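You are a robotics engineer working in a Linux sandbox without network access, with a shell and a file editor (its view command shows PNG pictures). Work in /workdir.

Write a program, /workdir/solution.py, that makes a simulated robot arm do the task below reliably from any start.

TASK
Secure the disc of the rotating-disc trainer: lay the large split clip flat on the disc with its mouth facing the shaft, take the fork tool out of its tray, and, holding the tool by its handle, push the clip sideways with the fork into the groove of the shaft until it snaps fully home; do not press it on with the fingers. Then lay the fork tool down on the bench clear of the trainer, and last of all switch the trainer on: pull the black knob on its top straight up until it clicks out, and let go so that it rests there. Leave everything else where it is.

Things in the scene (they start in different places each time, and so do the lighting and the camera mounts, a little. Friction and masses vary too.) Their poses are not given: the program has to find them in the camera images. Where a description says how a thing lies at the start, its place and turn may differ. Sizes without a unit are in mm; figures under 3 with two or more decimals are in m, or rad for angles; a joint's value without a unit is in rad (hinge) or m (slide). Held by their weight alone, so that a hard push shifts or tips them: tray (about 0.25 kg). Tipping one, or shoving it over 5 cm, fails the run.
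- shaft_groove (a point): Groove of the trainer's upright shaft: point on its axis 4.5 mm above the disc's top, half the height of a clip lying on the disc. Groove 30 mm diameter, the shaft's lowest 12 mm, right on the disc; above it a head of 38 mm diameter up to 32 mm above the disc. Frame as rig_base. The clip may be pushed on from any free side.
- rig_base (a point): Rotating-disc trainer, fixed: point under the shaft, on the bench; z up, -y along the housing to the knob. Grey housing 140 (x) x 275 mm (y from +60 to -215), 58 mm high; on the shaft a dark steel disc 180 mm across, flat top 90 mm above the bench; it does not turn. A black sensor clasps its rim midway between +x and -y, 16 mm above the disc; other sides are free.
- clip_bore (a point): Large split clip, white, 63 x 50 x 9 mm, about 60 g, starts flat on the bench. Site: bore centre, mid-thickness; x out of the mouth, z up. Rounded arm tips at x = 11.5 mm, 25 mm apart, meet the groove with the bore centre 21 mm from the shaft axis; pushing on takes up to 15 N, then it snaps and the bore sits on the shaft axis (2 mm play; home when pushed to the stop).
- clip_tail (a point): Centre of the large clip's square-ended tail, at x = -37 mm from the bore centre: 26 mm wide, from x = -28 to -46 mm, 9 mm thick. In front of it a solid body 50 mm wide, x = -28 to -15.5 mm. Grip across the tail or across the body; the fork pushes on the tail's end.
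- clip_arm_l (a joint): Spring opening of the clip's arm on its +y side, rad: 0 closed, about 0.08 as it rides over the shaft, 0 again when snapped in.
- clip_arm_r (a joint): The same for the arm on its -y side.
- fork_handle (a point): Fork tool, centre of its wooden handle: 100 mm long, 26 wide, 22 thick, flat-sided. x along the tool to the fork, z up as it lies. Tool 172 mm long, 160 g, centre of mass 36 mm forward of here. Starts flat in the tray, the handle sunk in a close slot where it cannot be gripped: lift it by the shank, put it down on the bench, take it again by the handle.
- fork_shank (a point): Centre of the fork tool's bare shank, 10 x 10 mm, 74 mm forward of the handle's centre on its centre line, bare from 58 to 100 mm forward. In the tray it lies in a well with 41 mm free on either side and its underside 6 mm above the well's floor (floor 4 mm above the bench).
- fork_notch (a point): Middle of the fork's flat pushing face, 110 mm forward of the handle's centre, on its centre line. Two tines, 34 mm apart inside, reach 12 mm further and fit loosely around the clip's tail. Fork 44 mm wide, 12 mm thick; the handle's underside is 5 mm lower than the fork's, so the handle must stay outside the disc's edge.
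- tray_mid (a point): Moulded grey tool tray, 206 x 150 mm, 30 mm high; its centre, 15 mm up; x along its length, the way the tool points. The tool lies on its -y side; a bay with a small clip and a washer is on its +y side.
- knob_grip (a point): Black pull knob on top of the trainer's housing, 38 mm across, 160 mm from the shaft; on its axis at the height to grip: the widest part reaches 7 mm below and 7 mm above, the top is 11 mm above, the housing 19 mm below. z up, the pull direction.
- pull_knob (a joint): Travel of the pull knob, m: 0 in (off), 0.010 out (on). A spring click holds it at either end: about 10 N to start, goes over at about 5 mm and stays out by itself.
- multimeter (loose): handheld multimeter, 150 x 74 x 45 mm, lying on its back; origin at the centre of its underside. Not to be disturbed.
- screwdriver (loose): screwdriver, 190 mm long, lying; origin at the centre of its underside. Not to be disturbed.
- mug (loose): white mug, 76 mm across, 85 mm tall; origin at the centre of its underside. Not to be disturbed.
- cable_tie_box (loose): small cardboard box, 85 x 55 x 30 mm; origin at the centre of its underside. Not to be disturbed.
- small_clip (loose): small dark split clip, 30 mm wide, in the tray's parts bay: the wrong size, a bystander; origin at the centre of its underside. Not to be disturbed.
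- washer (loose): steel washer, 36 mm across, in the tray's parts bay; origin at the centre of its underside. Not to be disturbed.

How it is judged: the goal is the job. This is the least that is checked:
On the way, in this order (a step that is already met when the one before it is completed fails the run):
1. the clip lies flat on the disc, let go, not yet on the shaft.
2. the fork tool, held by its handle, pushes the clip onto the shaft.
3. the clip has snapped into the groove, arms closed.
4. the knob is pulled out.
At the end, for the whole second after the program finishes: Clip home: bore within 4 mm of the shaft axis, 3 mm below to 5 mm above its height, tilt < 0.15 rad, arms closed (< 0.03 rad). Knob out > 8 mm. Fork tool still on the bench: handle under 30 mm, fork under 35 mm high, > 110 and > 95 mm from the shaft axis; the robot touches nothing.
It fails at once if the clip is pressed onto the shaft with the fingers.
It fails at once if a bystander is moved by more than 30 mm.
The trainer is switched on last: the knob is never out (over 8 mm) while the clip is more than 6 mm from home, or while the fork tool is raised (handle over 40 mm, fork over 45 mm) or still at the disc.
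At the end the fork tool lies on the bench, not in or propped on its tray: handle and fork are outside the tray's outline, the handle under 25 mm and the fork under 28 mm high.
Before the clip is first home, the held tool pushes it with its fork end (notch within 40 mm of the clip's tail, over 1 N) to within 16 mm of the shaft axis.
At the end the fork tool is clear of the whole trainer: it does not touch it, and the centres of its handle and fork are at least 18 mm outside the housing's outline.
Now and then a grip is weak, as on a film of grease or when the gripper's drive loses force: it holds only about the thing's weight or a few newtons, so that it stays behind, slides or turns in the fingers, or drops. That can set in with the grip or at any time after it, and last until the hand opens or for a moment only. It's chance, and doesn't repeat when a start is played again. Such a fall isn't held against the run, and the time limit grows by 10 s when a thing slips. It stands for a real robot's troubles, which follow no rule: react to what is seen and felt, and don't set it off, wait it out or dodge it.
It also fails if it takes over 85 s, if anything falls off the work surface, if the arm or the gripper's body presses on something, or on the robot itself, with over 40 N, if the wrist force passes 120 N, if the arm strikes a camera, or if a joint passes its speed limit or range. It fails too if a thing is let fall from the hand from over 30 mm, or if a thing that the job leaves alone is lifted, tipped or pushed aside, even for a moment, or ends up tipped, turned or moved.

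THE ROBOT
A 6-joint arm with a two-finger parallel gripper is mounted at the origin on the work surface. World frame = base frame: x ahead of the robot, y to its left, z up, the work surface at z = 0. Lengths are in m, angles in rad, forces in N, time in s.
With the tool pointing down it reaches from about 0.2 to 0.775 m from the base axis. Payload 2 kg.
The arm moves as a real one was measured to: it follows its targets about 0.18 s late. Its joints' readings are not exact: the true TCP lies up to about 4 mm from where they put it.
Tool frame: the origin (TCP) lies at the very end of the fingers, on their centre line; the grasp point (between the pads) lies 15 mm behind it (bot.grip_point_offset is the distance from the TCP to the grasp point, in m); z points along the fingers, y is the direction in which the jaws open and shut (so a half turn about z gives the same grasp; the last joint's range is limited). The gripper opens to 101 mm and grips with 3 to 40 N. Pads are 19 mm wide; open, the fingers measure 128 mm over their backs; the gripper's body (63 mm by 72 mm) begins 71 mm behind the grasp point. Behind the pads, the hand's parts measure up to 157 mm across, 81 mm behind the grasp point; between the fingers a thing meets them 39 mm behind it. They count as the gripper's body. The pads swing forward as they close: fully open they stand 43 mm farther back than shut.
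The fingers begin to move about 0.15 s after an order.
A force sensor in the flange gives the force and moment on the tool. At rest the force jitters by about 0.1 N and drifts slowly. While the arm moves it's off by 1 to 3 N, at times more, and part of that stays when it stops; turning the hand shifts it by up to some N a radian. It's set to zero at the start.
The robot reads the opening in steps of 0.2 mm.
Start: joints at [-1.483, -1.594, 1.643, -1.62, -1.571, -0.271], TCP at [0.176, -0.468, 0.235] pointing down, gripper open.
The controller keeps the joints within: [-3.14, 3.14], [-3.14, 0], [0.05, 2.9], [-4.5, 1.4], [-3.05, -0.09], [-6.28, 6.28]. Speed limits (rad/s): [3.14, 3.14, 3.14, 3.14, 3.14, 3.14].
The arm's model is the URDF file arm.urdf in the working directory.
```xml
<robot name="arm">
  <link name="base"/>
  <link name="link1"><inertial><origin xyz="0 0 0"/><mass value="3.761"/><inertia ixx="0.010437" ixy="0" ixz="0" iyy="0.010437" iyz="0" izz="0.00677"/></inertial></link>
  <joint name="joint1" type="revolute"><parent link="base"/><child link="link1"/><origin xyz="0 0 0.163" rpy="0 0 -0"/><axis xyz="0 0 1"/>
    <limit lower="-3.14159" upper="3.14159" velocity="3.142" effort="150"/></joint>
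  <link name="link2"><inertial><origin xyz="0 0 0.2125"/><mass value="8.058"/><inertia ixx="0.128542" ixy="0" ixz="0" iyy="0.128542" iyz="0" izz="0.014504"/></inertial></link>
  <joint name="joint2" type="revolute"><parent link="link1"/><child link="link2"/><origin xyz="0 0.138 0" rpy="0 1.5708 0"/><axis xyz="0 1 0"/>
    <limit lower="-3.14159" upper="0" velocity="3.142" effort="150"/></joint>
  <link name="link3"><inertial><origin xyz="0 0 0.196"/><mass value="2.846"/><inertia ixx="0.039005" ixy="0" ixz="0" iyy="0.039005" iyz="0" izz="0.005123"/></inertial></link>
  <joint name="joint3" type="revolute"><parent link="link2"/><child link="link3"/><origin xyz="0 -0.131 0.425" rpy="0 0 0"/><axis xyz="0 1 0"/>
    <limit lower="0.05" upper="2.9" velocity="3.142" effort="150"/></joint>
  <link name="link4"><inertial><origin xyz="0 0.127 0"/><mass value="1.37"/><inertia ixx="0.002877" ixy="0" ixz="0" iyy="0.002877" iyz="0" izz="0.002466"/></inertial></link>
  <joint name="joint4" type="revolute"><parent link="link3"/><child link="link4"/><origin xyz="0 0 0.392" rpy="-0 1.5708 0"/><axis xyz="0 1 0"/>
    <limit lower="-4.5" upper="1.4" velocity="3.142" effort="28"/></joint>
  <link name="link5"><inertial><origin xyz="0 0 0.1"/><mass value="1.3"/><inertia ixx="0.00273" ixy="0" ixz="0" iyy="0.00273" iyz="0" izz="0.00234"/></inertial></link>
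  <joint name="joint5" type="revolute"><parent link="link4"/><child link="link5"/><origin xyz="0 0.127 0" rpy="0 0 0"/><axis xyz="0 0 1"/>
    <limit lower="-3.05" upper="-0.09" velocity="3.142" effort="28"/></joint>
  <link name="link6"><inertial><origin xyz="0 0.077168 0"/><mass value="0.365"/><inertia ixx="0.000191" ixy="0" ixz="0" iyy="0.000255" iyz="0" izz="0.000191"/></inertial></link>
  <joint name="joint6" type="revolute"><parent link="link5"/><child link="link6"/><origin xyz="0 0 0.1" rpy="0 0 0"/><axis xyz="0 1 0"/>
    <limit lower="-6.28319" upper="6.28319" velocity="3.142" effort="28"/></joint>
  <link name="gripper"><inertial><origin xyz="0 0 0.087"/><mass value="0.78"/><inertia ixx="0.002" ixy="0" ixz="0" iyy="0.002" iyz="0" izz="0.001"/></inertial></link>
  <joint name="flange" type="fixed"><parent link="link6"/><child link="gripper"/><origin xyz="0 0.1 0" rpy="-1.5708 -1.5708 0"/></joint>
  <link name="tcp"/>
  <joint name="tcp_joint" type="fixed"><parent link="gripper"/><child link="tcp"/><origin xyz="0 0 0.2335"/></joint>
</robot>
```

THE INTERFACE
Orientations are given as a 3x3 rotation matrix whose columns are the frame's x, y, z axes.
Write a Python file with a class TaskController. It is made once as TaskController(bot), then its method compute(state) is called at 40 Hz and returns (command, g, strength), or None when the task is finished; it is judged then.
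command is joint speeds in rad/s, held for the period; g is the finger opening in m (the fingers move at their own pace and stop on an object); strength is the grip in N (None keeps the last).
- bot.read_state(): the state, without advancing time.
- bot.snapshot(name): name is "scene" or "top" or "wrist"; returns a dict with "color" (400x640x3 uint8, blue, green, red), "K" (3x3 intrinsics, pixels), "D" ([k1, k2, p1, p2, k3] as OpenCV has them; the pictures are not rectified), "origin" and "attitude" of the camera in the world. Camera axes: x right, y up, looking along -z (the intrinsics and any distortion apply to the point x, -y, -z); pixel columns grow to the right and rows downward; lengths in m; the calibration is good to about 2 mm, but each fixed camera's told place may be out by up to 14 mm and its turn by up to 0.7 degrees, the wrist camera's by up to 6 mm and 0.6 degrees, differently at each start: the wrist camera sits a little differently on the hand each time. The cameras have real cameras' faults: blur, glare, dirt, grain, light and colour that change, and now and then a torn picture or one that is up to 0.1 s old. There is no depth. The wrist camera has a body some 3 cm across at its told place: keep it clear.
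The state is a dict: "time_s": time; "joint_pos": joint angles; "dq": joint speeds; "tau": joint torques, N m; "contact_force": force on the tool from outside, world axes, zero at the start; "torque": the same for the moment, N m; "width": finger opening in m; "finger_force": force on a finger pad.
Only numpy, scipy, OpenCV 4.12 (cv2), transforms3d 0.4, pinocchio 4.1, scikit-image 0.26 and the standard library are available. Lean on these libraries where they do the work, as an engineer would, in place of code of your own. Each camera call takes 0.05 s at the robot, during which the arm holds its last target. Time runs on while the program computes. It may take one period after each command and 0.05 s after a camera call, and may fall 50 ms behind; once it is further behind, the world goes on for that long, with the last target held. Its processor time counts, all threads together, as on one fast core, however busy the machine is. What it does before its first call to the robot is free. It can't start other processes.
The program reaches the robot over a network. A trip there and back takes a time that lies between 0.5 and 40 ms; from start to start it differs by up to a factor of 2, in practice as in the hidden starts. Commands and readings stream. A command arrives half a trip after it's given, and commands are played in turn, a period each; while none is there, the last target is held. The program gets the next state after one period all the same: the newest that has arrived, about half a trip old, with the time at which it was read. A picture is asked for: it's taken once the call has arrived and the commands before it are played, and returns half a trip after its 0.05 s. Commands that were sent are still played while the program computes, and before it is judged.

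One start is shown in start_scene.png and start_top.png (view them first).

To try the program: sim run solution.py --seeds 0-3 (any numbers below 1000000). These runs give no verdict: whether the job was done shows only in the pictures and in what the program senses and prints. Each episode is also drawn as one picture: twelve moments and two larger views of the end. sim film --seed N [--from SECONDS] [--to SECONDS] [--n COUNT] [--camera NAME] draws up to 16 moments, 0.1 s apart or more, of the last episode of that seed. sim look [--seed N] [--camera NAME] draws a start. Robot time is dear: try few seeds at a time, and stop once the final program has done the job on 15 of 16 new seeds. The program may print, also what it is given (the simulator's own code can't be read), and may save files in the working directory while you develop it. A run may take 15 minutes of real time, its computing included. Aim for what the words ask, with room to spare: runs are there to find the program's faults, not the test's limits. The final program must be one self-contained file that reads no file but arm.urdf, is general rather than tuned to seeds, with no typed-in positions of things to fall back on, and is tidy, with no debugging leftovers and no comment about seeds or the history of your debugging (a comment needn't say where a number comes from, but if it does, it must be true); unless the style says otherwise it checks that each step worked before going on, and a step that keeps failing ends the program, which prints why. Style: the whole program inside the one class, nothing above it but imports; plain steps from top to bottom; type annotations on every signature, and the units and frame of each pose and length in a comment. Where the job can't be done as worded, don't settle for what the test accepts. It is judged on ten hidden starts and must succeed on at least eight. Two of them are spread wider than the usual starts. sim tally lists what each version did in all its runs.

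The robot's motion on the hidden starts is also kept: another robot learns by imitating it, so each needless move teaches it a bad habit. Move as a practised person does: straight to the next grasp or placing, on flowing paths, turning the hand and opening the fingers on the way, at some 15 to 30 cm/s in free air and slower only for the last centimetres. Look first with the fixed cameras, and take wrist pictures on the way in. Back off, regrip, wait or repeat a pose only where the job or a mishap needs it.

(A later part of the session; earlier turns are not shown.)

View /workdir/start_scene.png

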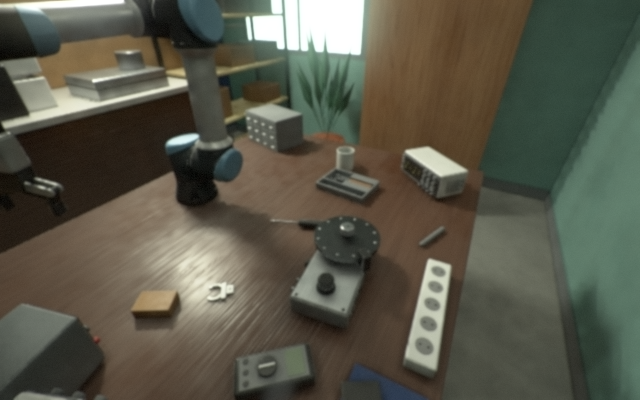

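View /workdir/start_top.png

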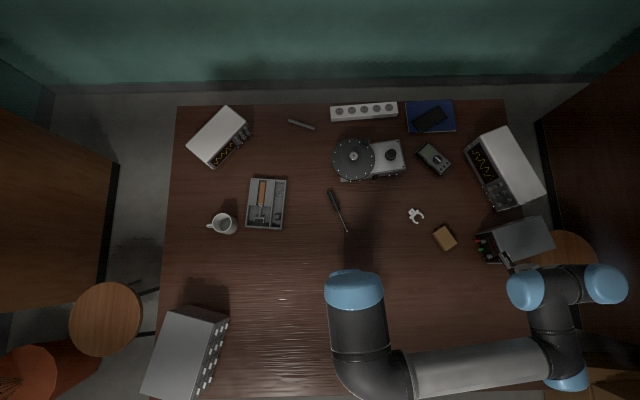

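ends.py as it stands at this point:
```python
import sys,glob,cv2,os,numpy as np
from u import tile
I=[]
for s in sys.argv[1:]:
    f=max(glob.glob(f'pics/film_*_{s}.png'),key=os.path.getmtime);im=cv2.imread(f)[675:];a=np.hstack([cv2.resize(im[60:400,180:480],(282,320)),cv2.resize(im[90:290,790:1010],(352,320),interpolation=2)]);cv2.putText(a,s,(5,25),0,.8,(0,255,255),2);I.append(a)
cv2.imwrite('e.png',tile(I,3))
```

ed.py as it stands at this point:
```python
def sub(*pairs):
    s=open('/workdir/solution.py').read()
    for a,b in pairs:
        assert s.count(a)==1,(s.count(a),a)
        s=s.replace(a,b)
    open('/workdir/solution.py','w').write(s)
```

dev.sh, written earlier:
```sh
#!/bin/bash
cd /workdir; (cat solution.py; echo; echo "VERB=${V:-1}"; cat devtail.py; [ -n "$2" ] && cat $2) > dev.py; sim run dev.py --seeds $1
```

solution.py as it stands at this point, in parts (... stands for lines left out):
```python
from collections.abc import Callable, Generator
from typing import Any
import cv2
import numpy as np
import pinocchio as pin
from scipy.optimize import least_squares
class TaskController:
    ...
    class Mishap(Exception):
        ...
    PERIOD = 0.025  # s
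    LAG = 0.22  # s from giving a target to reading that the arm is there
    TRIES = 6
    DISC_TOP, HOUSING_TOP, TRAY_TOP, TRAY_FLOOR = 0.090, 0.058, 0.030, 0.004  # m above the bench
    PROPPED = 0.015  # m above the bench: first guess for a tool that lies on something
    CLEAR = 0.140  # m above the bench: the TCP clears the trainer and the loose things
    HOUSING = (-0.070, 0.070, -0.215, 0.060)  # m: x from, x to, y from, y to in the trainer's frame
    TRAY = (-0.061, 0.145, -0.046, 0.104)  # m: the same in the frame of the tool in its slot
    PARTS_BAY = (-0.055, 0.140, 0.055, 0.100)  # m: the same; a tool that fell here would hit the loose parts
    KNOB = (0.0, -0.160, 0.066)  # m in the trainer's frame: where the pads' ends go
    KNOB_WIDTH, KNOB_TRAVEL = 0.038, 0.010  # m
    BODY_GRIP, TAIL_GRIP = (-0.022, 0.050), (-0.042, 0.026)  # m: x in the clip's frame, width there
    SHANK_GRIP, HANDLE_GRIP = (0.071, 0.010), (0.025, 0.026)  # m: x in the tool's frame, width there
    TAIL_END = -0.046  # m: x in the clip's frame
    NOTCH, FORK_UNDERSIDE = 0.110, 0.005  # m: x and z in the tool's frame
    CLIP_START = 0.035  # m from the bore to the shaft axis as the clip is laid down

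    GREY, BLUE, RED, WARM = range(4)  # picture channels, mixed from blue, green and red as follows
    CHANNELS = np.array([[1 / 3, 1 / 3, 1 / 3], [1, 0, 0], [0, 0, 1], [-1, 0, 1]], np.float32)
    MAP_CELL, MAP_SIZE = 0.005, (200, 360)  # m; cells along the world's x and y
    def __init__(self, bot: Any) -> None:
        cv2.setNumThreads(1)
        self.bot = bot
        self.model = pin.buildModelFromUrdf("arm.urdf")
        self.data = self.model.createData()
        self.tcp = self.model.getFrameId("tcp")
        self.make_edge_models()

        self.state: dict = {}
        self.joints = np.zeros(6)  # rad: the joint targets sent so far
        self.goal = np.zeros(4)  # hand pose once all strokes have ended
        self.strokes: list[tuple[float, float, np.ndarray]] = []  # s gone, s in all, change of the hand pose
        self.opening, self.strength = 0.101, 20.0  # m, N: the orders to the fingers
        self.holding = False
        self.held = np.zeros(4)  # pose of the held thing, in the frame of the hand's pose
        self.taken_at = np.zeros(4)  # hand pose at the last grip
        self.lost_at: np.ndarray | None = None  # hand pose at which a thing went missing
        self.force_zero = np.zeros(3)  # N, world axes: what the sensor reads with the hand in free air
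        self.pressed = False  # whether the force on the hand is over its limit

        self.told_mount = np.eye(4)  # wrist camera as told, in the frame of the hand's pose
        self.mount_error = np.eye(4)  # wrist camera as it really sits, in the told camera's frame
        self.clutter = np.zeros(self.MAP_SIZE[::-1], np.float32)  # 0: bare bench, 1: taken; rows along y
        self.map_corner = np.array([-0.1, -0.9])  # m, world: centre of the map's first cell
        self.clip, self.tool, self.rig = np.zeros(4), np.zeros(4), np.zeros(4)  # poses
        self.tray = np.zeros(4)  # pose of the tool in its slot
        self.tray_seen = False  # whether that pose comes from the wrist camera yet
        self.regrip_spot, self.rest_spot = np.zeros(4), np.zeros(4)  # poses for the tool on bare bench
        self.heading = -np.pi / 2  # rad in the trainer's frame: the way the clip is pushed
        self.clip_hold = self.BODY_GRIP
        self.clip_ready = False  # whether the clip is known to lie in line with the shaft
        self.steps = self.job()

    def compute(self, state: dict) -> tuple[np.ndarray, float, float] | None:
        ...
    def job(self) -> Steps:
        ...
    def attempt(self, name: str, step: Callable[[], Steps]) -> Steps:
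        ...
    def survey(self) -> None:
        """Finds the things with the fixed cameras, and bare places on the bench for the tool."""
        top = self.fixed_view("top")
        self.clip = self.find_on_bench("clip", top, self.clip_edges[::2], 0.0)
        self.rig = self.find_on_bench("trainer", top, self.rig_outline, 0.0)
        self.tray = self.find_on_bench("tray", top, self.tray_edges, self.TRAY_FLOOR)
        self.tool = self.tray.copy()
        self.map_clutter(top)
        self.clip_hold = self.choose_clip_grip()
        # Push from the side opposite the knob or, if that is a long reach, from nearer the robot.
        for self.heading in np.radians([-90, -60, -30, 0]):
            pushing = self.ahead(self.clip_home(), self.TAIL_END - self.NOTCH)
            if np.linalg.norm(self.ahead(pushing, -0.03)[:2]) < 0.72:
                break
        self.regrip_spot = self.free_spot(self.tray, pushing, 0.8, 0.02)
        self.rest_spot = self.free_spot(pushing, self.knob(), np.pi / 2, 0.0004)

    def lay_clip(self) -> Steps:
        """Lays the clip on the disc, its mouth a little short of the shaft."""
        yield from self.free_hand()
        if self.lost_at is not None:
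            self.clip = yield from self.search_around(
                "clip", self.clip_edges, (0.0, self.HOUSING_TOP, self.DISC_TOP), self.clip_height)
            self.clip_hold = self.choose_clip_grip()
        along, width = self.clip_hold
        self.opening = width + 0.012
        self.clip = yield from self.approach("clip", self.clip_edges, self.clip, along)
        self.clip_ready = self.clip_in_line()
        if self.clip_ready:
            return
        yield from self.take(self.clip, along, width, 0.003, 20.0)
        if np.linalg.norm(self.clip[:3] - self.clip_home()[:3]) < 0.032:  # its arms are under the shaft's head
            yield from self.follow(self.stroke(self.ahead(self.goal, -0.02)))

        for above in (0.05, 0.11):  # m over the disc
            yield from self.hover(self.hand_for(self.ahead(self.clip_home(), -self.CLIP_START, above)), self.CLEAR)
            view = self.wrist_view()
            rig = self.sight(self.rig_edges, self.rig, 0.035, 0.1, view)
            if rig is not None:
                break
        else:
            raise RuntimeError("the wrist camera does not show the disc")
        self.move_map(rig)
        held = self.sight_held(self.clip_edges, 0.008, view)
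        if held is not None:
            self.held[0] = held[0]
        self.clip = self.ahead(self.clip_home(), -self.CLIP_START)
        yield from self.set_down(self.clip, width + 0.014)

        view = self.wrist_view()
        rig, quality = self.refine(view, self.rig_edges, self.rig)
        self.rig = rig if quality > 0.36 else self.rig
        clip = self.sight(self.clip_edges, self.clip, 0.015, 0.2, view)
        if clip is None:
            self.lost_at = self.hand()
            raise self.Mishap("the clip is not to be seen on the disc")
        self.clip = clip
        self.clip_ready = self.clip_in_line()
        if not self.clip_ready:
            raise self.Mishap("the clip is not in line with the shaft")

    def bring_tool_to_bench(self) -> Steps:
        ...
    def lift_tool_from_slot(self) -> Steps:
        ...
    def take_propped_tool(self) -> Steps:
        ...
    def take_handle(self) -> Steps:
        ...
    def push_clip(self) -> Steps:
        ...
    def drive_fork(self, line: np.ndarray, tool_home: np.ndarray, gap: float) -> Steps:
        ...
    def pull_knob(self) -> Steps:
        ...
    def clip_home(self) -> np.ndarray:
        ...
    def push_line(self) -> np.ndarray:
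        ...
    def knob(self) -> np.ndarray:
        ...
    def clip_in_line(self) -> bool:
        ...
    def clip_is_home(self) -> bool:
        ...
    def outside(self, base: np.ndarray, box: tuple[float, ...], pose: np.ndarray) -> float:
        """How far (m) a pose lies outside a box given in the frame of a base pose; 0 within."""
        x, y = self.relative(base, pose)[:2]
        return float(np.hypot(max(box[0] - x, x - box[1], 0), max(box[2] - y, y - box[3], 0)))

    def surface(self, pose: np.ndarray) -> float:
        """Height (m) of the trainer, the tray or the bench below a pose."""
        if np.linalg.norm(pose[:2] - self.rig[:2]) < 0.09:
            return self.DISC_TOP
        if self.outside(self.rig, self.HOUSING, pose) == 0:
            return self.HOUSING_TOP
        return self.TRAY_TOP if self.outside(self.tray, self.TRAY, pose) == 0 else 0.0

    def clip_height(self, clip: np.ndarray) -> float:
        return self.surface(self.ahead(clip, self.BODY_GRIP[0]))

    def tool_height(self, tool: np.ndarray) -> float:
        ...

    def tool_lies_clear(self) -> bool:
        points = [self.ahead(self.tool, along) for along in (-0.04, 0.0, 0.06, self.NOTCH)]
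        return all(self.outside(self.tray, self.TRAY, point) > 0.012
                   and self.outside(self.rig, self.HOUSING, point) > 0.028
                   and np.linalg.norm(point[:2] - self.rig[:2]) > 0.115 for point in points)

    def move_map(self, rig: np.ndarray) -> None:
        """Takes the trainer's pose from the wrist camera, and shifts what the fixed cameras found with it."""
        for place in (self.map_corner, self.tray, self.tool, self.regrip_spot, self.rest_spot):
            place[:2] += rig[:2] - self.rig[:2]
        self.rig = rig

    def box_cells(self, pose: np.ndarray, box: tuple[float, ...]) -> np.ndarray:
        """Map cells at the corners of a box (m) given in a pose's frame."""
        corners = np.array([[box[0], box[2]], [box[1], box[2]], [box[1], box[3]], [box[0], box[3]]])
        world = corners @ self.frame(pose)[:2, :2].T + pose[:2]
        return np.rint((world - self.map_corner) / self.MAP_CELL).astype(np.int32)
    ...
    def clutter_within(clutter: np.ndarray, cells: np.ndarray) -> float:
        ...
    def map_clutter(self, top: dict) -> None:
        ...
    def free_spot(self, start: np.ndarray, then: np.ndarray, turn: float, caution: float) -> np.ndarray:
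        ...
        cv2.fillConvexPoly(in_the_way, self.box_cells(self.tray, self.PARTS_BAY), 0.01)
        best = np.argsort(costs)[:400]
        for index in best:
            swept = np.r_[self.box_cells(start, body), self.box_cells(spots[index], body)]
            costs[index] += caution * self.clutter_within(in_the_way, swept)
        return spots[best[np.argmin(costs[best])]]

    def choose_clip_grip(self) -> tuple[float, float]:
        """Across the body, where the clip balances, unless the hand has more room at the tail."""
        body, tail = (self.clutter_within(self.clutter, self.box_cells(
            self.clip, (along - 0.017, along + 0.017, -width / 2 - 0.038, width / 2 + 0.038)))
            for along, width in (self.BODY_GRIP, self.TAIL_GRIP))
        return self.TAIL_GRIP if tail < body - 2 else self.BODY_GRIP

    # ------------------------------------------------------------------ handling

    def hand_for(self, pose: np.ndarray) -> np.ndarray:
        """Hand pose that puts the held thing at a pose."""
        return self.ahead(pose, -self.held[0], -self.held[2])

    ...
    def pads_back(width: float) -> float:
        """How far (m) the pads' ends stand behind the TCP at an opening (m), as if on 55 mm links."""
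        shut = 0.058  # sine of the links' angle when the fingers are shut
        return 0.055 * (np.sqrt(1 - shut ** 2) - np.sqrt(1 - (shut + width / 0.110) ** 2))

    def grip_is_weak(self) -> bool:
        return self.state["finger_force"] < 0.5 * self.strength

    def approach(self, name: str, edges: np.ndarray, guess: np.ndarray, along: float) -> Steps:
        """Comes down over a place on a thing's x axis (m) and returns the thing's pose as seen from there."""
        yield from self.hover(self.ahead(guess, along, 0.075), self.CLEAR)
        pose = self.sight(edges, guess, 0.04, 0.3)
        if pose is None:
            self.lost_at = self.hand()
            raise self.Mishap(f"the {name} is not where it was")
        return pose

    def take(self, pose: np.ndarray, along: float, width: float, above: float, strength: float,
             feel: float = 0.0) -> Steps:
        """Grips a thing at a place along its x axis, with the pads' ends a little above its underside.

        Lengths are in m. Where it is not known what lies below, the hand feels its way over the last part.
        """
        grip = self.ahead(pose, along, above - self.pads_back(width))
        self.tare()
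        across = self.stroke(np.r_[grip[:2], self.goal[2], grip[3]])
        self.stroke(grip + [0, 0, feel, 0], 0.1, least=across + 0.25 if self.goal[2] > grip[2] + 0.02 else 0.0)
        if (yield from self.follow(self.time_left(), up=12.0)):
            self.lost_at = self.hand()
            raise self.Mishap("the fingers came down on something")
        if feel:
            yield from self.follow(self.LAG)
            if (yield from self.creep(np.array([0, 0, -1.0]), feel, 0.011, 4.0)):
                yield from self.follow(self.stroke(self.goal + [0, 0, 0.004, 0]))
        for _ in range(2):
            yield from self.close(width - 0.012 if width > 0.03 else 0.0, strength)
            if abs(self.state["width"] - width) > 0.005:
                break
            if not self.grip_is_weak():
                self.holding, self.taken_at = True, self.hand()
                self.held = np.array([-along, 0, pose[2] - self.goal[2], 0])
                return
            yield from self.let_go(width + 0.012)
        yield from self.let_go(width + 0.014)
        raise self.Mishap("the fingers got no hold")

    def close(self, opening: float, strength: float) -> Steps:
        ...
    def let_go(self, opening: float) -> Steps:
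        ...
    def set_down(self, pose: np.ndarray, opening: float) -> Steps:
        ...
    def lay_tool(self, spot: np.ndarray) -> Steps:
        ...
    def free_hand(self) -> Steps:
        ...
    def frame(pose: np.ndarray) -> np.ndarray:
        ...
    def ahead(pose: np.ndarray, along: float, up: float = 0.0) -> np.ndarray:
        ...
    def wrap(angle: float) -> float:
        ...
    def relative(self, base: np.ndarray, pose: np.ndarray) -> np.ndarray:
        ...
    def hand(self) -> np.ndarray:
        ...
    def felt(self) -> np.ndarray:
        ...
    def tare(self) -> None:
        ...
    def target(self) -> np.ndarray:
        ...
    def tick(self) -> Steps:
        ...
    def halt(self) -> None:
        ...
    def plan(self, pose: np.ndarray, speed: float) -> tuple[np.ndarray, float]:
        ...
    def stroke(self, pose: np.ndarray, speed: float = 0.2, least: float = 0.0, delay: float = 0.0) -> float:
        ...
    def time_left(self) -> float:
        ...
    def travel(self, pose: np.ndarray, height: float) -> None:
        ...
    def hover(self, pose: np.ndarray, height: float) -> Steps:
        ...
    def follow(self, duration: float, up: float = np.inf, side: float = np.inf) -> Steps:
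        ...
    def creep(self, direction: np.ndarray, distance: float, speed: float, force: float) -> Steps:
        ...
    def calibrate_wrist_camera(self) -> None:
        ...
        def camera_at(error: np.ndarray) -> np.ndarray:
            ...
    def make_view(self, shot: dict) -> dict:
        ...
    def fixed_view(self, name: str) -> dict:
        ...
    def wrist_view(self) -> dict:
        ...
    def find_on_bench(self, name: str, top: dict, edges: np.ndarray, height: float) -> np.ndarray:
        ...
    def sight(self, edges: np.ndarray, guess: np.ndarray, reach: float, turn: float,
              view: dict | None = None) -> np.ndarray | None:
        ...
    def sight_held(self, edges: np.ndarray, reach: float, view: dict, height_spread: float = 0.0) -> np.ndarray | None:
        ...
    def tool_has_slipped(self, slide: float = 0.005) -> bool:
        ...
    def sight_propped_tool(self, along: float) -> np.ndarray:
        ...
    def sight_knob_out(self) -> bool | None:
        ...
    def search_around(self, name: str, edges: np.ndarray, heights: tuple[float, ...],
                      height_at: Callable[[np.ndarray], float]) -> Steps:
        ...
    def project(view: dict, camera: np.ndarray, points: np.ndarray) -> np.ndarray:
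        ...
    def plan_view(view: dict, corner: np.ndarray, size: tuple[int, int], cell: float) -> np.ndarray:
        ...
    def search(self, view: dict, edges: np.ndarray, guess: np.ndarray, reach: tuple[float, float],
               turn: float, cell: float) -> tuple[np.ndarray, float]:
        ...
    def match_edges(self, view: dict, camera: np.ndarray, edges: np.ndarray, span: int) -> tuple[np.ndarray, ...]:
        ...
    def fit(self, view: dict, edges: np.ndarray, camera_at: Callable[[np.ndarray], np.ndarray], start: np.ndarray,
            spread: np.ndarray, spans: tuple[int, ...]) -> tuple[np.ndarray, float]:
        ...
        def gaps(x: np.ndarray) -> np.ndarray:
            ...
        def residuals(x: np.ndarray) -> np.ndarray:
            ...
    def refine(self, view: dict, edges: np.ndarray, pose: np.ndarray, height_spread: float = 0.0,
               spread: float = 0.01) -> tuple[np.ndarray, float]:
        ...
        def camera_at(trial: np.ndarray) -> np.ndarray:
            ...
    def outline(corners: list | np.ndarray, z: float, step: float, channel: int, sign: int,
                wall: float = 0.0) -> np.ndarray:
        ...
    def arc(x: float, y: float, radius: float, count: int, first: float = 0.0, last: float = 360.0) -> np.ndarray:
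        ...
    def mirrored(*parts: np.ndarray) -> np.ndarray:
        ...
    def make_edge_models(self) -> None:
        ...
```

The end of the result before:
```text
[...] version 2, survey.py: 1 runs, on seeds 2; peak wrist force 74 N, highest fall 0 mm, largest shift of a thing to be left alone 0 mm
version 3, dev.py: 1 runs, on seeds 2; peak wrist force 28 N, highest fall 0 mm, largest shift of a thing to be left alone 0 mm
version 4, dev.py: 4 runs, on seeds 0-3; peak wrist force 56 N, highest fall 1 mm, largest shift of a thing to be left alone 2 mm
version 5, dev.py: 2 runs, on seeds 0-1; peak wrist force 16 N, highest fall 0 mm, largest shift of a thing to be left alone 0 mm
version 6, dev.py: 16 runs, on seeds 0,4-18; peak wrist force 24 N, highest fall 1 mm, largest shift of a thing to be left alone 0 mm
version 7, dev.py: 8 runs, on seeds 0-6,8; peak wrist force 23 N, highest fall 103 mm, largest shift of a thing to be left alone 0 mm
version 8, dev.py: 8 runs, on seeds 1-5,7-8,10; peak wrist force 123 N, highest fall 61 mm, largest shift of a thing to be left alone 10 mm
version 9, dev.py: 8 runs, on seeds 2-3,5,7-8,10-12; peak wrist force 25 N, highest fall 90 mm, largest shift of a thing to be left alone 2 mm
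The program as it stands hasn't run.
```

```bash
cd /workdir && V=0 ./dev.sh 107,108,118,140,106,135 2>&1 | tail -60; python ends.py 107 108 118 140 106 135
```

```text
seed 107: ran (29.72 s, 0.63 s of it while the program computed)
  peaks (forces smoothed over 0.04 s; joint_speed as a share of its limit): {'wrist_N': 14.6, 'joint_speed': 0.65}
  printed:
    LOG 7470
    At 11.1 s, trying to take the tool out of its tray: it stayed behind.
    Done at 28.4 s.
seed 108: stopped at 5.97 s: the force at the wrist passed 120 N (5.97 s, 0.6 s of it while the program computed)
  peaks (forces smoothed over 0.04 s; joint_speed as a share of its limit): {'wrist_N': 122.71, 'joint_speed': 0.41}
  printed:
    LOG 8711
    At 4.4 s, trying to lay the clip on the disc: the hand met something hard.
    At 5.9 s, trying to lay the clip on the disc: the hand met something hard.
seed 118: ran (26.04 s, 0.57 s of it while the program computed)
  peaks (forces smoothed over 0.04 s; joint_speed as a share of its limit): {'wrist_N': 15.41, 'joint_speed': 0.68}
  printed:
    LOG 1134
    Done at 24.7 s.
seed 140: ran (27.9 s, 0.57 s of it while the program computed)
  peaks (forces smoothed over 0.04 s; joint_speed as a share of its limit): {'wrist_N': 16.39, 'joint_speed': 0.71}
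  printed:
    LOG 4943
    Done at 26.6 s.
seed 106: ran (27.93 s, 0.59 s of it while the program computed)
  peaks (forces smoothed over 0.04 s; joint_speed as a share of its limit): {'wrist_N': 15.25, 'joint_speed': 0.72}
  printed:
    LOG 2293
    Done at 26.6 s.
seed 135: ran (28.32 s, 0.55 s of it while the program computed)
  peaks (forces smoothed over 0.04 s; joint_speed as a share of its limit): {'wrist_N': 16.04, 'joint_speed': 0.68}
  printed:
    LOG 7088
    Done at 27.0 s.
seed 106 drawn, picture: /workdir/pics/film_78_106.png
seed 107 drawn, picture: /workdir/pics/film_78_107.png
seed 108 drawn, picture: /workdir/pics/film_78_108.png
seed 118 drawn, picture: /workdir/pics/film_78_118.png
seed 135 drawn, picture: /workdir/pics/film_78_135.png
seed 140 drawn, picture: /workdir/pics/film_78_140.png
6 run
```

View /workdir/pics/film_78_108.png

```bash
cd /workdir && cat devtail.py tr.py show.py; python tr.py 8711 3 6; python show.py 8711
```

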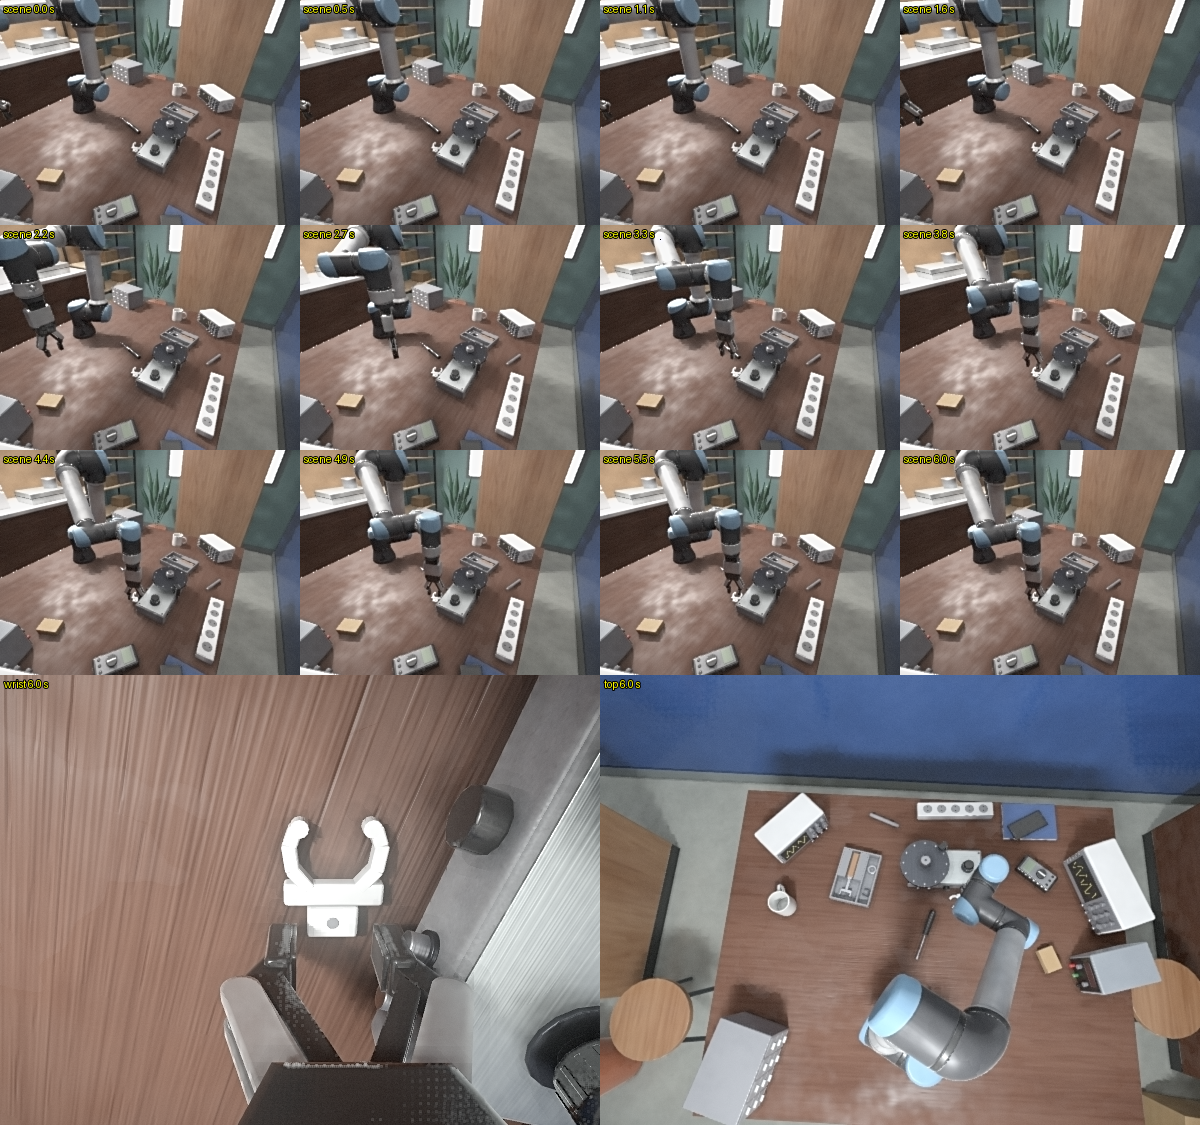

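```text

import pickle
Base = TaskController
class TaskController(Base):
    def __init__(s, bot):
        super().__init__(bot); s.log=[]; s.fits=[]; s.shots=[]; s.name=None; np.set_printoptions(suppress=True,precision=1,linewidth=150)
    def make_view(s, shot):
        v=super().make_view(shot); v['id']=len(s.shots); s.shots.append(dict(shot,color=shot['color'].astype(np.uint8),t=s.state['time_s'],st=s.state))
        if s.name is None and shot['origin'][2]>1: s.name='%04d'%(abs(shot['origin'][0]*1e6)%10000); print('LOG',s.name)
        return v
    def refine(s, view, edges, pose, *a):
        p,q=super().refine(view,edges,pose,*a)
        nm=[k for k,v in s.__dict__.items() if v is edges]; hand=view['camera'] is view.get('on_hand')
        s.fits.append((view['id'],nm,hand,view['camera'],view.get('hidden'),edges,p,q,s.held.copy()))
        if VERB: print(f" {s.state['time_s']:.1f} #{view['id']} {nm} {'hand' if hand else ''} q={q:.2f}",p*1000, s.held*1000 if hand else '')
        return p,q
    def compute(s, st):
        try: out=super().compute(st)
        except Exception:
            import traceback; print(traceback.format_exc()); out=None
        s.log.append((st,s.target().copy(),s.hand(),s.opening))
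        if out is None or 84<st['time_s']<84.03: pickle.dump(dict(log=s.log,fits=s.fits,shots=s.shots,mount=s.mount_error,rig=s.rig),open(f'd/r_{s.name}.pkl','wb'))
        return out
    def creep(s,d,*a):
        h=s.hand(); r=yield from super().creep(d,*a)
        if VERB: print(f" creep {d} {r} moved {(s.hand()-h)[:3]@d*1000:.1f}")
        return r
    def move_map(s,rig):
        if VERB: print(' zerr',Base.refine(s,s.lastview,s.rig_edges,rig,.005)[0][2]*1000)
        super().move_map(rig)
    def wrist_view(s):
        s.lastview=super().wrist_view(); return s.lastview
import pickle,sys,numpy as np
np.set_printoptions(suppress=True,precision=1,linewidth=170)
R=pickle.load(open(f'd/r_{sys.argv[1]}.pkl','rb'));k=int(sys.argv[4]) if len(sys.argv)>4 else 2
for st,t,h,o in R['log'][::k]:
    if float(sys.argv[2])<st['time_s']<float(sys.argv[3]):
        c,s=np.cos(h[3]),np.sin(h[3]);M=np.array([[c,s,0],[-s,c,0],[0,0,1]])
        print(f"{st['time_s']:.2f}",h[:3]*1000,'lag',M@(t-h)[:3]*1000,'F',M@st['contact_force'],'M*100',M@st['torque']*100,f"w{st['width']*1000:.1f}/{o*1000:.0f} ff{st['finger_force']:.1f}")
from u import *; import sys; from solution import TaskController as T
v=T(None);R=pickle.load(open(f'd/r_{sys.argv[1]}.pkl','rb'));I=[]
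ids=[int(a) for a in sys.argv[2:]]
for i,s in enumerate(R['shots']):
    if (ids and i not in ids) or (not ids and i<3): continue
    im=s['color'].copy()
    for f in R['fits']:
        if f[0]==i:
            draw(v,dict(K=np.array(s['K']),D=np.array(s['D']),camera=f[3]),im,f[5],f[6],(0,0,255) if f[2] else (0,255,0))
            if f[4] is not None: cv2.drawContours(im,cv2.findContours(f[4],0,1)[0],-1,(255,255,0),1)
    cv2.putText(im,f"#{i} {s['t']:.1f}",(5,20),0,.6,(0,255,255),2);I.append(im)
cv2.imwrite('m.png',tile(I,3))
Traceback (most recent call last):
  File "/workdir/tr.py", line 3, in <module>
    R=pickle.load(open(f'd/r_{sys.argv[1]}.pkl','rb'));k=int(sys.argv[4]) if len(sys.argv)>4 else 2
                  ~~~~^^^^^^^^^^^^^^^^^^^^^^^^^^^^^^^
FileNotFoundError: [Errno 2] No such file or directory: 'd/r_8711.pkl'
Traceback (most recent call last):
  File "/workdir/show.py", line 2, in <module>
    v=T(None);R=pickle.load(open(f'd/r_{sys.argv[1]}.pkl','rb'));I=[]
                            ~~~~^^^^^^^^^^^^^^^^^^^^^^^^^^^^^^^
FileNotFoundError: [Errno 2] No such file or directory: 'd/r_8711.pkl'
```

```bash
cd /workdir && cat t8.py u.py; ls; ls pics | sed 's/[0-9]\+/N/g' | sort | uniq -c; ls d | head -80
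```

```text
from u import *; from solution import TaskController as T; import glob
I=[];p=pickle.load(open('d/p_0.pkl','rb'));P=[pickle.load(open(f'd/p_{k}.pkl','rb'))['top'] for k in range(24)]
from scipy.spatial.transform import Rotation as Ro
nom=dict(p['top'],origin=np.mean([a['origin'] for a in P],0),attitude=Ro.from_matrix([a['attitude'] for a in P]).mean().as_matrix())
class B:
    def snapshot(s,n): return shot
for f in sorted(glob.glob('lk/*.png')):
    v=T(B());shot=dict(nom,color=cv2.imread(f));im=shot['color'].copy();view=v.make_view(shot)
    try: v.survey()
    except RuntimeError as e: print(f,e)
    for e,q,c in((v.clip_edges,v.clip,(0,0,255)),(v.rig_outline,v.rig,(0,0,255)),(v.tray_edges,v.tray,(0,0,255)),(v.tool_edges,v.regrip_spot,(0,255,0)),(v.tool_edges,v.rest_spot,(255,100,0))): draw(v,view,im,e[::2],q,c)
    im=im[100:300,180:500].copy();cv2.putText(im,f"{f[3:6]} {v.heading:.1f} {v.clip_hold[1]}",(3,15),0,.5,(0,255,255));I.append(im)
cv2.imwrite('m.png',tile(I,6))
import numpy as np, cv2, pickle
def proj(s,P):
    c=(np.asarray(P,float).reshape(-1,3)-s['origin'])@np.asarray(s['attitude'])*[1,-1,-1]
    return cv2.projectPoints(c,np.zeros(3),np.zeros(3),np.asarray(s['K']),np.asarray(s['D']))[0].reshape(-1,2)
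def ortho(s,x0,x1,y0,y1,z,res):
    xs=np.arange(x1,x0,-res);ys=np.arange(y1,y0,-res)
    X,Y=np.meshgrid(xs,ys,indexing='ij')
    uv=proj(s,np.stack([X,Y,0*X+z],-1)).reshape(X.shape+(2,)).astype(np.float32)
    return cv2.remap(s['color'],uv[...,0],uv[...,1],cv2.INTER_CUBIC)
def tile(I,n):
    I=list(I)
    while len(I)%n: I.append(I[0]*0)
    return np.vstack([np.hstack(I[i:i+n]) for i in range(0,len(I),n)])
def draw(v,view,img,edges,pose,col=(0,255,0),k=1,cam=None):
    cam=np.linalg.solve(v.frame(pose),view['camera']) if cam is None else cam
    for p in v.project(view,cam,edges[:,:3]):
        if np.abs(p).max()<5000: cv2.circle(img,tuple(np.rint(((p+.5)*k-.5)*8).astype(int).tolist()),8,col,-1,16,3)
arm.urdf
d
dev.py
dev.sh
devtail.py
e.png
ed.py
ends.py
f1.py
f_.py
fault.py
inj.sh
lk
m.png
m2.png
m3.png
o.txt
pics
pl.py
probe.py
show.py
solution.py
start_scene.png
start_top.png
survey.py
t1.py
t2.py
t3.py
t4.py
t5.py
t6.py
t7.py
t8.py
tr.py
u.py
v1.py
vis.py
     54 film_N_N.png
      6 look_N.png
      1 part_N_N.png
p_0.pkl
p_1.pkl
p_10.pkl
p_11.pkl
p_12.pkl
p_13.pkl
p_14.pkl
p_15.pkl
p_16.pkl
p_17.pkl
p_18.pkl
p_19.pkl
p_2.pkl
p_20.pkl
p_21.pkl
p_22.pkl
p_23.pkl
p_3.pkl
p_4.pkl
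p_5.pkl
p_6.pkl
p_7.pkl
p_8.pkl
p_9.pkl
r_0001.pkl
r_0166.pkl
r_0337.pkl
r_0926.pkl
r_1043.pkl
r_1134.pkl
r_1797.pkl
r_2128.pkl
r_2185.pkl
r_2293.pkl
r_2601.pkl
r_3142.pkl
r_4168.pkl
r_4943.pkl
r_5298.pkl
r_6708.pkl
r_6736.pkl
r_7088.pkl
r_7386.pkl
r_7470.pkl
r_8531.pkl
r_8564.pkl
r_9354.pkl
r_9624.pkl
survey.pkl
```

```bash
cd /workdir && time sim look --seed 300 --camera top; ls -la pics/look* lk | head -12
for s in $(seq 301 380); do f=$(sim look --seed $s --camera top | grep -o '/workdir/[^ ]*png'); cp $f lk/$s.png; done; ls lk | wc -l
cat > t9.py <<'E'
from u import *; from solution import TaskController as T; import glob
p=pickle.load(open('d/p_0.pkl','rb'));P=[pickle.load(open(f'd/p_{k}.pkl','rb'))['top'] for k in range(24)]
from scipy.spatial.transform import Rotation as Ro
nom=dict(p['top'],origin=np.mean([a['origin'] for a in P],0),attitude=Ro.from_matrix([a['attitude'] for a in P]).mean().as_matrix())
class B:
    def snapshot(s,n): return shot
out={}
for f in sorted(glob.glob('lk/*.png'))+list(range(24)):
    v=T(B());shot=dict(nom,color=cv2.imread(f)) if isinstance(f,str) else P[f]
    try: v.survey()
    except RuntimeError as e: print(f,e);continue
    out[f]=(v.clip,v.rig,v.tray,v.clutter)
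pickle.dump(out,open('d/layouts.pkl','wb'))
R=[]
for f,(c,r,t,_) in out.items():
    pts=v.clip_edges[:,:2]@v.frame(c)[:2,:2].T+c[:2]
    gh=min(v.outside(r,v.HOUSING,np.r_[q,0,0]) for q in pts);gd=np.linalg.norm(pts-r[:2],axis=1).min()-.09;gt=min(v.outside(t,v.TRAY,np.r_[q,0,0]) for q in pts)
    R.append((min(gh,gd,gt),f,gh,gd,gt,v.relative(r,c)))
for a in sorted(R,key=lambda a:a[0])[:20]: print(a[1],np.round(np.array(a[2:5])*1000),np.round(a[5]*[1000,1000,1,57.3]))
A=np.array([np.r_[c[:2],c[3],r[:2],r[3]] for c,r,t,_ in out.values()]);print(A.min(0),A.max(0))
E
python t9.py
```

```text
picture: /workdir/pics/look_55.png
-rw-r--r-- 1 agent agent 271652 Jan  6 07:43 pics/look_1.png
-rw-r--r-- 1 agent agent 264970 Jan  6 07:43 pics/look_2.png
-rw-r--r-- 1 agent agent 488236 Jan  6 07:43 pics/look_3.png
-rw-r--r-- 1 agent agent 372337 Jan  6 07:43 pics/look_4.png
-rw-r--r-- 1 agent agent 381798 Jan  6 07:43 pics/look_5.png
-rw-r--r-- 1 agent agent 269925 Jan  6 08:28 pics/look_55.png
-rw-r--r-- 1 agent agent 341827 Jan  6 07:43 pics/look_6.png

lk:
total 15252
drwxr-xr-x 2 agent agent   4096 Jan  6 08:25 .
drwxr-xr-x 5 agent agent   4096 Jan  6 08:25 ..
128
lk/344.png [ 15. 121. 470.] [-100. -214.    0.   12.]
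lk/378.png [ 18. 146. 498.] [ -87. -243.    0.   45.]
lk/108.png [ 21.  60. 290.] [-123. -125.    0.  108.]
lk/352.png [ 25. 128. 441.] [-120. -217.    0.  -41.]
lk/107.png [ 27. 103. 348.] [-144. -174.    0.  166.]
lk/311.png [ 27. 107. 313.] [-144. -191.    0. -165.]
lk/128.png [ 41.  30. 275.] [-142.  -34.    0.  103.]
lk/343.png [ 33.  71. 340.] [-138. -155.    0. -123.]
lk/100.png [ 35. 108. 344.] [-130. -174.    0.   42.]
13 [ 35.  88. 385.] [-139. -178.    0. -114.]
19 [ 36. 171. 349.] [ -82. -273.    0.  113.]
lk/102.png [ 39. 131. 437.] [-135. -203.    0.   83.]
12 [ 39. 107. 284.] [-154. -189.    0. -147.]
lk/310.png [ 46. 174. 408.] [-140. -258.    0.  164.]
23 [ 46. 174. 400.] [-127. -258.    0.   90.]
lk/136.png [ 48. 140. 461.] [-143. -208.    0.   82.]
lk/316.png [ 48. 138. 431.] [-147. -206.    0.  101.]
lk/376.png [ 53. 112. 261.] [-147. -162.    0.   51.]
lk/329.png [ 55.  73. 314.] [-150. -122.    0.  -68.]
lk/348.png [ 57. 134. 417.] [-153. -221.    0.  -91.]
[ 0.302      -0.432      -3.24159265  0.568      -0.05       -0.19295536] [ 0.612      -0.028       2.95679309  0.664       0.074       0.34569306]

real	0m2.812s
user	0m0.030s
sys	0m0.019s
```

```bash
cd /workdir && cp solution.py v2.py && cat > e1.py <<'E'
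from ed import sub
sub(('''    BODY_GRIP, TAIL_GRIP = (-0.022, 0.050), (-0.042, 0.026)  # m: x in the clip's frame, width there
''','''    CLIP_GRIPS = (  # x in the clip's frame (m), width there (m), turn of the hand from the clip's x axis (rad)
        (-0.022, 0.050, 0.0),  # across the body, where the clip balances
        (-0.042, 0.026, 0.0),  # across the tail
        (-0.031, 0.031, -np.pi / 2),  # lengthwise, from the back of the bore to the tail's end
        (-0.003, 0.050, 0.0))  # across the arms
'''),
('''        self.clip_hold = self.BODY_GRIP
''',''),
('''        self.tray_seen = False  # whether that pose comes from the wrist camera yet
''','''        self.clip_seen, self.tray_seen = False, False  # whether the wrist camera has placed them yet
'''),
('''        self.clip_hold = self.choose_clip_grip()
        # Push''','''        # Push'''),
('''            self.clip_hold = self.choose_clip_grip()
        along, width = self.clip_hold
        self.opening = width + 0.012
        self.clip = yield from self.approach("clip", self.clip_edges, self.clip, along)
        self.clip_ready = self.clip_in_line()
''','''        along, width, turn = self.choose_clip_grip()
        self.opening = width + 0.012
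        clip = yield from self.approach("clip", self.clip_edges, self.clip, along, turn)
        if not self.clip_seen:
            self.move_map(clip - self.clip)
        self.clip, self.clip_seen = clip, True
        self.clip_ready = self.clip_in_line()
'''),
('''width, 0.003, 20.0)''','''width, 0.003, 20.0, turn=turn)'''),
('''self.stroke(self.ahead(self.goal, -0.02)))

''','''self.stroke(self.hand_for(self.ahead(self.clip, -0.02))))

'''),
('''        self.move_map(rig)
''','''        self.move_map(rig - self.rig)
        self.rig = rig
'''),
('''    def move_map(self, rig: np.ndarray) -> None:
        """Takes the trainer's pose from the wrist camera, and shifts what the fixed cameras found with it."""
        for place in (self.map_corner, self.tray, self.tool, self.regrip_spot, self.rest_spot):
            place[:2] += rig[:2] - self.rig[:2]
        self.rig = rig
''','''    def move_map(self, shift: np.ndarray) -> None:
        """Shifts all that the fixed cameras found (m, world), to agree with what the wrist camera sees."""
        for place in (self.map_corner, self.rig, self.tray, self.tool, self.regrip_spot, self.rest_spot):
            place[:2] += shift[:2]
'''),
('''given in the frame of a base pose; 0 within."""
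        x, y = self.relative(base, pose)[:2]
        return float(np.hypot(max(box[0] - x, x - box[1], 0), max(box[2] - y, y - box[3], 0)))
''','''given in the frame of a base pose; negative within."""
        x, y = self.relative(base, pose)[:2]
        beyond = np.array([max(box[0] - x, x - box[1]), max(box[2] - y, y - box[3])])
        return float(np.linalg.norm(beyond.clip(0)) + min(beyond.max(), 0))
'''),
('self.HOUSING, pose) == 0','self.HOUSING, pose) < 0'),('self.TRAY, pose) == 0','self.TRAY, pose) < 0'),
('self.ahead(clip, self.BODY_GRIP[0])','self.ahead(clip, self.CLIP_GRIPS[0][0])'),
('''    def choose_clip_grip(self) -> tuple[float, float]:
        """Across the body, where the clip balances, unless the hand has more room at the tail."""
        body, tail = (self.clutter_within(self.clutter, self.box_cells(
            self.clip, (along - 0.017, along + 0.017, -width / 2 - 0.038, width / 2 + 0.038)))
            for along, width in (self.BODY_GRIP, self.TAIL_GRIP))
        return self.TAIL_GRIP if tail < body - 2 else self.BODY_GRIP
''','''    def room_for_hand(self, hand: np.ndarray, opening: float) -> float:
        """Gap (m) between the trainer and the hand, with its pads' ends at a pose and open to a width (m)."""
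        half = opening / 2 + 0.028  # m: the fingers' links stand out beyond the pads
        links = [np.r_[(self.frame(hand) @ [x, y, 0, 1])[:3], 0] for x in (-0.012, 0.012)
                 for y in np.linspace(-half, half, 15)]
        gaps = [np.linalg.norm(point[:2] - self.rig[:2]) - 0.09 for point in links]
        if hand[2] < self.HOUSING_TOP:
            gaps += [self.outside(self.rig, self.HOUSING, point) for point in links]
            gaps += [np.linalg.norm(hand[:2] - self.rig[:2]) - 0.09 - 0.04]  # the gripper's body and the disc
        return float(min(gaps))

    def choose_clip_grip(self) -> tuple[float, float, float]:
        """The first of the clip's grips, unless a later one has more room from the trainer and the clutter."""
        if self.clip[2] > self.HOUSING_TOP:
            return self.CLIP_GRIPS[0]
        rooms, costs = [], []  # m
        for rank, (along, width, turn) in enumerate(self.CLIP_GRIPS):
            hand = self.ahead(self.clip, along) + [0, 0, 0, turn]
            fingers = self.box_cells(hand, (-0.017, 0.017, -width / 2 - 0.028, width / 2 + 0.028))
            rooms.append(self.room_for_hand(hand, width + 0.012))
            costs.append(max(0.015 - rooms[-1], 0) + 0.0003 * self.clutter_within(self.clutter, fingers) + 0.001 * rank)
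        best = int(np.argmin(costs))
        if rooms[best] < -0.003:
            raise RuntimeError("the clip lies too close to the trainer for the hand")
        return self.CLIP_GRIPS[best]
'''),
('''        return self.ahead(pose, -self.held[0], -self.held[2])
''','''        turned = pose - [0, 0, 0, self.held[3]]
        return np.r_[(self.frame(turned) @ [*-self.held[:3], 1])[:3], turned[3]]
'''),
('''guess: np.ndarray, along: float) -> Steps:
        """Comes down over a place on a thing's x axis (m) and returns the thing's pose as seen from there."""
        yield from self.hover(self.ahead(guess, along, 0.075), self.CLEAR)
''','''guess: np.ndarray, along: float, turn: float = 0.0) -> Steps:
        """Comes down, turned (rad), over a place on a thing's x axis (m). Returns its pose as seen from there."""
        yield from self.hover(self.ahead(guess, along, 0.075) + [0, 0, 0, turn], self.CLEAR)
'''),
('''             feel: float = 0.0) -> Steps:
        """Grips a thing at a place along its x axis, with the pads' ends a little above its underside.

        Lengths are in m. Where it is not known what lies below, the hand feels its way over the last part.
        """
        grip = self.ahead(pose, along, above - self.pads_back(width))
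''','''             turn: float = 0.0, feel: float = 0.0) -> Steps:
        """Grips a thing at a place along its x axis, with the pads' ends a little above its underside.

        Lengths are in m. The hand may be turned (rad) from that axis. Where it is not known what lies below,
        it feels its way over the last part.
        """
        grip = self.ahead(pose, along, above - self.pads_back(width)) + [0, 0, 0, turn]
'''),
('''                self.held = np.array([-along, 0, pose[2] - self.goal[2], 0])
''','''                self.held = self.relative(np.r_[grip[:2], self.goal[2], grip[3]], pose)
'''))
E
python e1.py
cat > t10.py <<'E'
from u import *; from solution import TaskController as T
L=pickle.load(open('d/layouts.pkl','rb'));v=T(None)
print(np.round(np.degrees(np.sort([v.wrap(t[3]-np.pi) for c,r,t,_ in L.values()]))[::8]))
for f,(c,r,t,m) in L.items():
    v.clip,v.rig,v.tray,v.clutter=c,r,t,m
    rooms=[v.room_for_hand(v.ahead(c,a)+[0,0,0,tu],w+.012)*1000 for a,w,tu in v.CLIP_GRIPS]
    g=v.CLIP_GRIPS.index(v.choose_clip_grip())
    if g or rooms[0]<25: print(f,g,np.round(rooms))
E
python t10.py
```

```text
[-41. -27. -23. -18. -15. -12.  -8.  -8.  -4.  -2.   2.   4.   8.  12.
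  15.  16.  20.  23.  35.]
lk/102.png 1 [ 9. 32. 51.  5.]
lk/108.png 2 [-14.  -9.  16.  -8.]
lk/128.png 2 [-3. 13. 19. -3.]
lk/136.png 0 [20. 42. 59. 14.]
lk/310.png 0 [22. 13. 48. 40.]
lk/316.png 0 [17. 27. 61. 16.]
lk/331.png 1 [243. 264. 225. 224.]
lk/343.png 2 [ 0. -1. 14. 11.]
lk/348.png 0 [23. 35. 69. 24.]
lk/352.png 0 [18. 41. 28.  4.]
lk/363.png 1 [143. 158. 189. 142.]
12 0 [24. 13. 10. 42.]
13 2 [ 1.  4. 25.  9.]
```

```bash
cd /workdir && python - <<'E'
s=open('devtail.py').read()
a=s.index("    def move_map");b=s.index("    def wrist_view")
s=s[:a]+"    def choose_clip_grip(s):\n        g=super().choose_clip_grip(); print(' grip',s.CLIP_GRIPS.index(g)); return g\n"+s[b:]
open('devtail.py','w').write(s)
E
./dev.sh 108,128,343 2>&1 | cut -c1-150
```

```text
seed 108: ran (27.77 s, 0.55 s of it while the program computed)
  peaks (forces smoothed over 0.04 s; joint_speed as a share of its limit): {'wrist_N': 14.03, 'joint_speed': 0.7}
  printed:
    LOG 8711
     grip 2
     3.7 #3 ['clip_edges']  q=0.66 [ 522.6 -108.4    0.  1874.5] 
     7.0 #4 ['rig_edges']  q=0.83 [640.   14.    0.    9.6] 
     7.0 #4 ['clip_edges'] hand q=0.80 [  -1.1   31.     0.2 1561.8] [   0.    31.     0.2 1570.8]
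     creep [ 0.  0. -1.] True moved 11.5
     8.2 #5 ['rig_edges']  q=0.69 [640.   14.    0.   10.2] 
     8.2 #5 ['clip_edges']  q=0.64 [  640.1    49.1    90.  -1570.1] 
     9.9 #6 ['tool_edges']  q=0.95 [ 643.2  282.3    4.  2933.4] 
     11.4 #7 ['fork_edges'] hand q=0.83 [-72.   -0.2  -8.8   2.9] [-71.   0.  -5.   0.]
     creep [ 0.  0. -1.] True moved 10.9
     13.7 #8 ['tool_edges']  q=0.97 [ 391.3  313.9    0.  2968. ] 
     16.6 #9 ['fork_edges'] hand q=0.88 [-26.1  -0.   -2.1  -3. ] [-25.    0.   -2.7   0. ]
     creep [-0. -1.  0.] True moved 1.5
     18.7 #10 ['fork_edges'] hand q=0.95 [-26.    0.1  -2.8  -3.8] [-26.1   0.   -2.7   0. ]
     creep [ 0.  0. -1.] True moved 18.7
     21.2 #11 ['tool_edges']  q=0.86 [  403.4   204.4     0.  -1563.6] 
     23.9 #12 ['panel_edges']  q=1.00 [641.5  14.2   0.   10.7] 
     26.4 #13 ['panel_edges']  q=1.00 [641.4  14.4   0.   10.7] 
     26.4 #13 ['knob_edges']  q=0.88 [641.3  14.5  13.5   9.1] 
    Done at 26.4 s.
seed 128: ran (27.0 s, 0.49 s of it while the program computed)
  peaks (forces smoothed over 0.04 s; joint_speed as a share of its limit): {'wrist_N': 15.7, 'joint_speed': 0.69}
  printed:
    LOG 7512
     grip 1
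     3.8 #3 ['clip_edges']  q=0.83 [ 488.7  -40.7    0.  1810. ] 
     7.2 #4 ['rig_edges']  q=0.76 [630.5   0.8   0.   26.9] 
     7.2 #4 ['clip_edges'] hand q=0.80 [ 43.1  -0.6  -0.7 -11.6] [42.   0.  -0.7  0. ]
     creep [ 0.  0. -1.] True moved 13.2
     8.3 #5 ['rig_edges']  q=0.78 [630.1   1.    0.   26.7] 
     8.3 #5 ['clip_edges']  q=0.76 [  629.1    36.1    90.  -1554.4] 
     10.5 #6 ['tool_edges']  q=0.97 [  557.    398.4     4.  -2819.8] 
     12.0 #7 ['fork_edges'] hand q=0.82 [-71.1   0.   -7.6  -0.2] [-71.  -0.  -5.   0.]
     creep [ 0.  0. -1.] True moved 10.4
     13.9 #8 ['tool_edges']  q=0.91 [  628.4   224.      0.  -2789.9] 
     16.2 #9 ['fork_edges'] hand q=0.93 [-26.3  -0.1  -2.3  -3.6] [-25.    0.   -2.7   0. ]
     creep [ 0. -1.  0.] True moved 2.9
     18.5 #10 ['fork_edges'] hand q=0.92 [-26.3   0.1  -3.6  -6.7] [-26.3   0.   -2.7   0. ]
     creep [ 0.  0. -1.] True moved 17.5
     20.8 #11 ['tool_edges']  q=0.95 [  598.9   203.9     0.  -2716.3] 
     23.3 #12 ['panel_edges']  q=1.00 [633.3   0.3   0.   25.4] 
     25.7 #13 ['panel_edges']  q=1.00 [633.2   0.5   0.   25.6] 
     25.7 #13 ['knob_edges']  q=1.00 [633.2   0.5  13.8  25.4] 
    Done at 25.7 s.
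seed 343: ran (27.78 s, 0.45 s of it while the program computed)
  peaks (forces smoothed over 0.04 s; joint_speed as a share of its limit): {'wrist_N': 17.4, 'joint_speed': 0.73}
  printed:
    LOG 4843
     grip 2
     3.5 #3 ['clip_edges']  q=0.97 [  487.5  -181.1     0.  -2198.1] 
     6.2 #4 ['rig_edges']  q=0.86 [637.4 -34.8   0.  -73.2] 
     6.2 #4 ['clip_edges'] hand q=0.89 [   0.8   30.4    0.2 1572.3] [   0.    31.     0.2 1570.8]
     creep [ 0.  0. -1.] True moved 10.9
     7.4 #5 ['rig_edges']  q=0.84 [637.2 -35.    0.  -73.1] 
     7.4 #5 ['clip_edges']  q=0.85 [  640.6     0.6    90.  -1640.5] 
     9.4 #6 ['tool_edges']  q=0.86 [ 614.4  304.4    4.  3103.2] 
     10.8 #7 ['fork_edges'] hand q=0.85 [-71.4   1.8  -9.1 -15.7] [-71.  -0.  -5.   0.]
     creep [ 0.  0. -1.] True moved 10.2
     13.1 #8 ['tool_edges']  q=0.80 [ 365.1  291.2    0.  3110. ] 
     16.2 #9 ['fork_edges'] hand q=0.71 [-25.7  -0.6  -2.4   4.2] [-25.   -0.   -2.7   0. ]
     creep [-0.1 -1.   0. ] True moved 2.8
     18.4 #10 ['fork_edges'] hand q=0.82 [-26.4  -0.3  -3.4  -0.4] [-25.7  -0.   -2.7   0. ]
     creep [ 0.  0. -1.] True moved 17.3
     21.1 #11 ['tool_edges']  q=0.74 [  376.3   201.5     0.  -1643.4] 
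     24.1 #12 ['panel_edges']  q=1.00 [636.6 -35.2   0.  -74.1] 
     26.5 #13 ['panel_edges']  q=1.00 [636.5 -35.2   0.  -73.6] 
     26.5 #13 ['knob_edges']  q=0.88 [636.5 -35.2  13.8 -73.3] 
    Done at 26.5 s.
seed 108 drawn, picture: /workdir/pics/film_81_108.png
seed 128 drawn, picture: /workdir/pics/film_81_128.png
seed 343 drawn, picture: /workdir/pics/film_81_343.png
3 run
```

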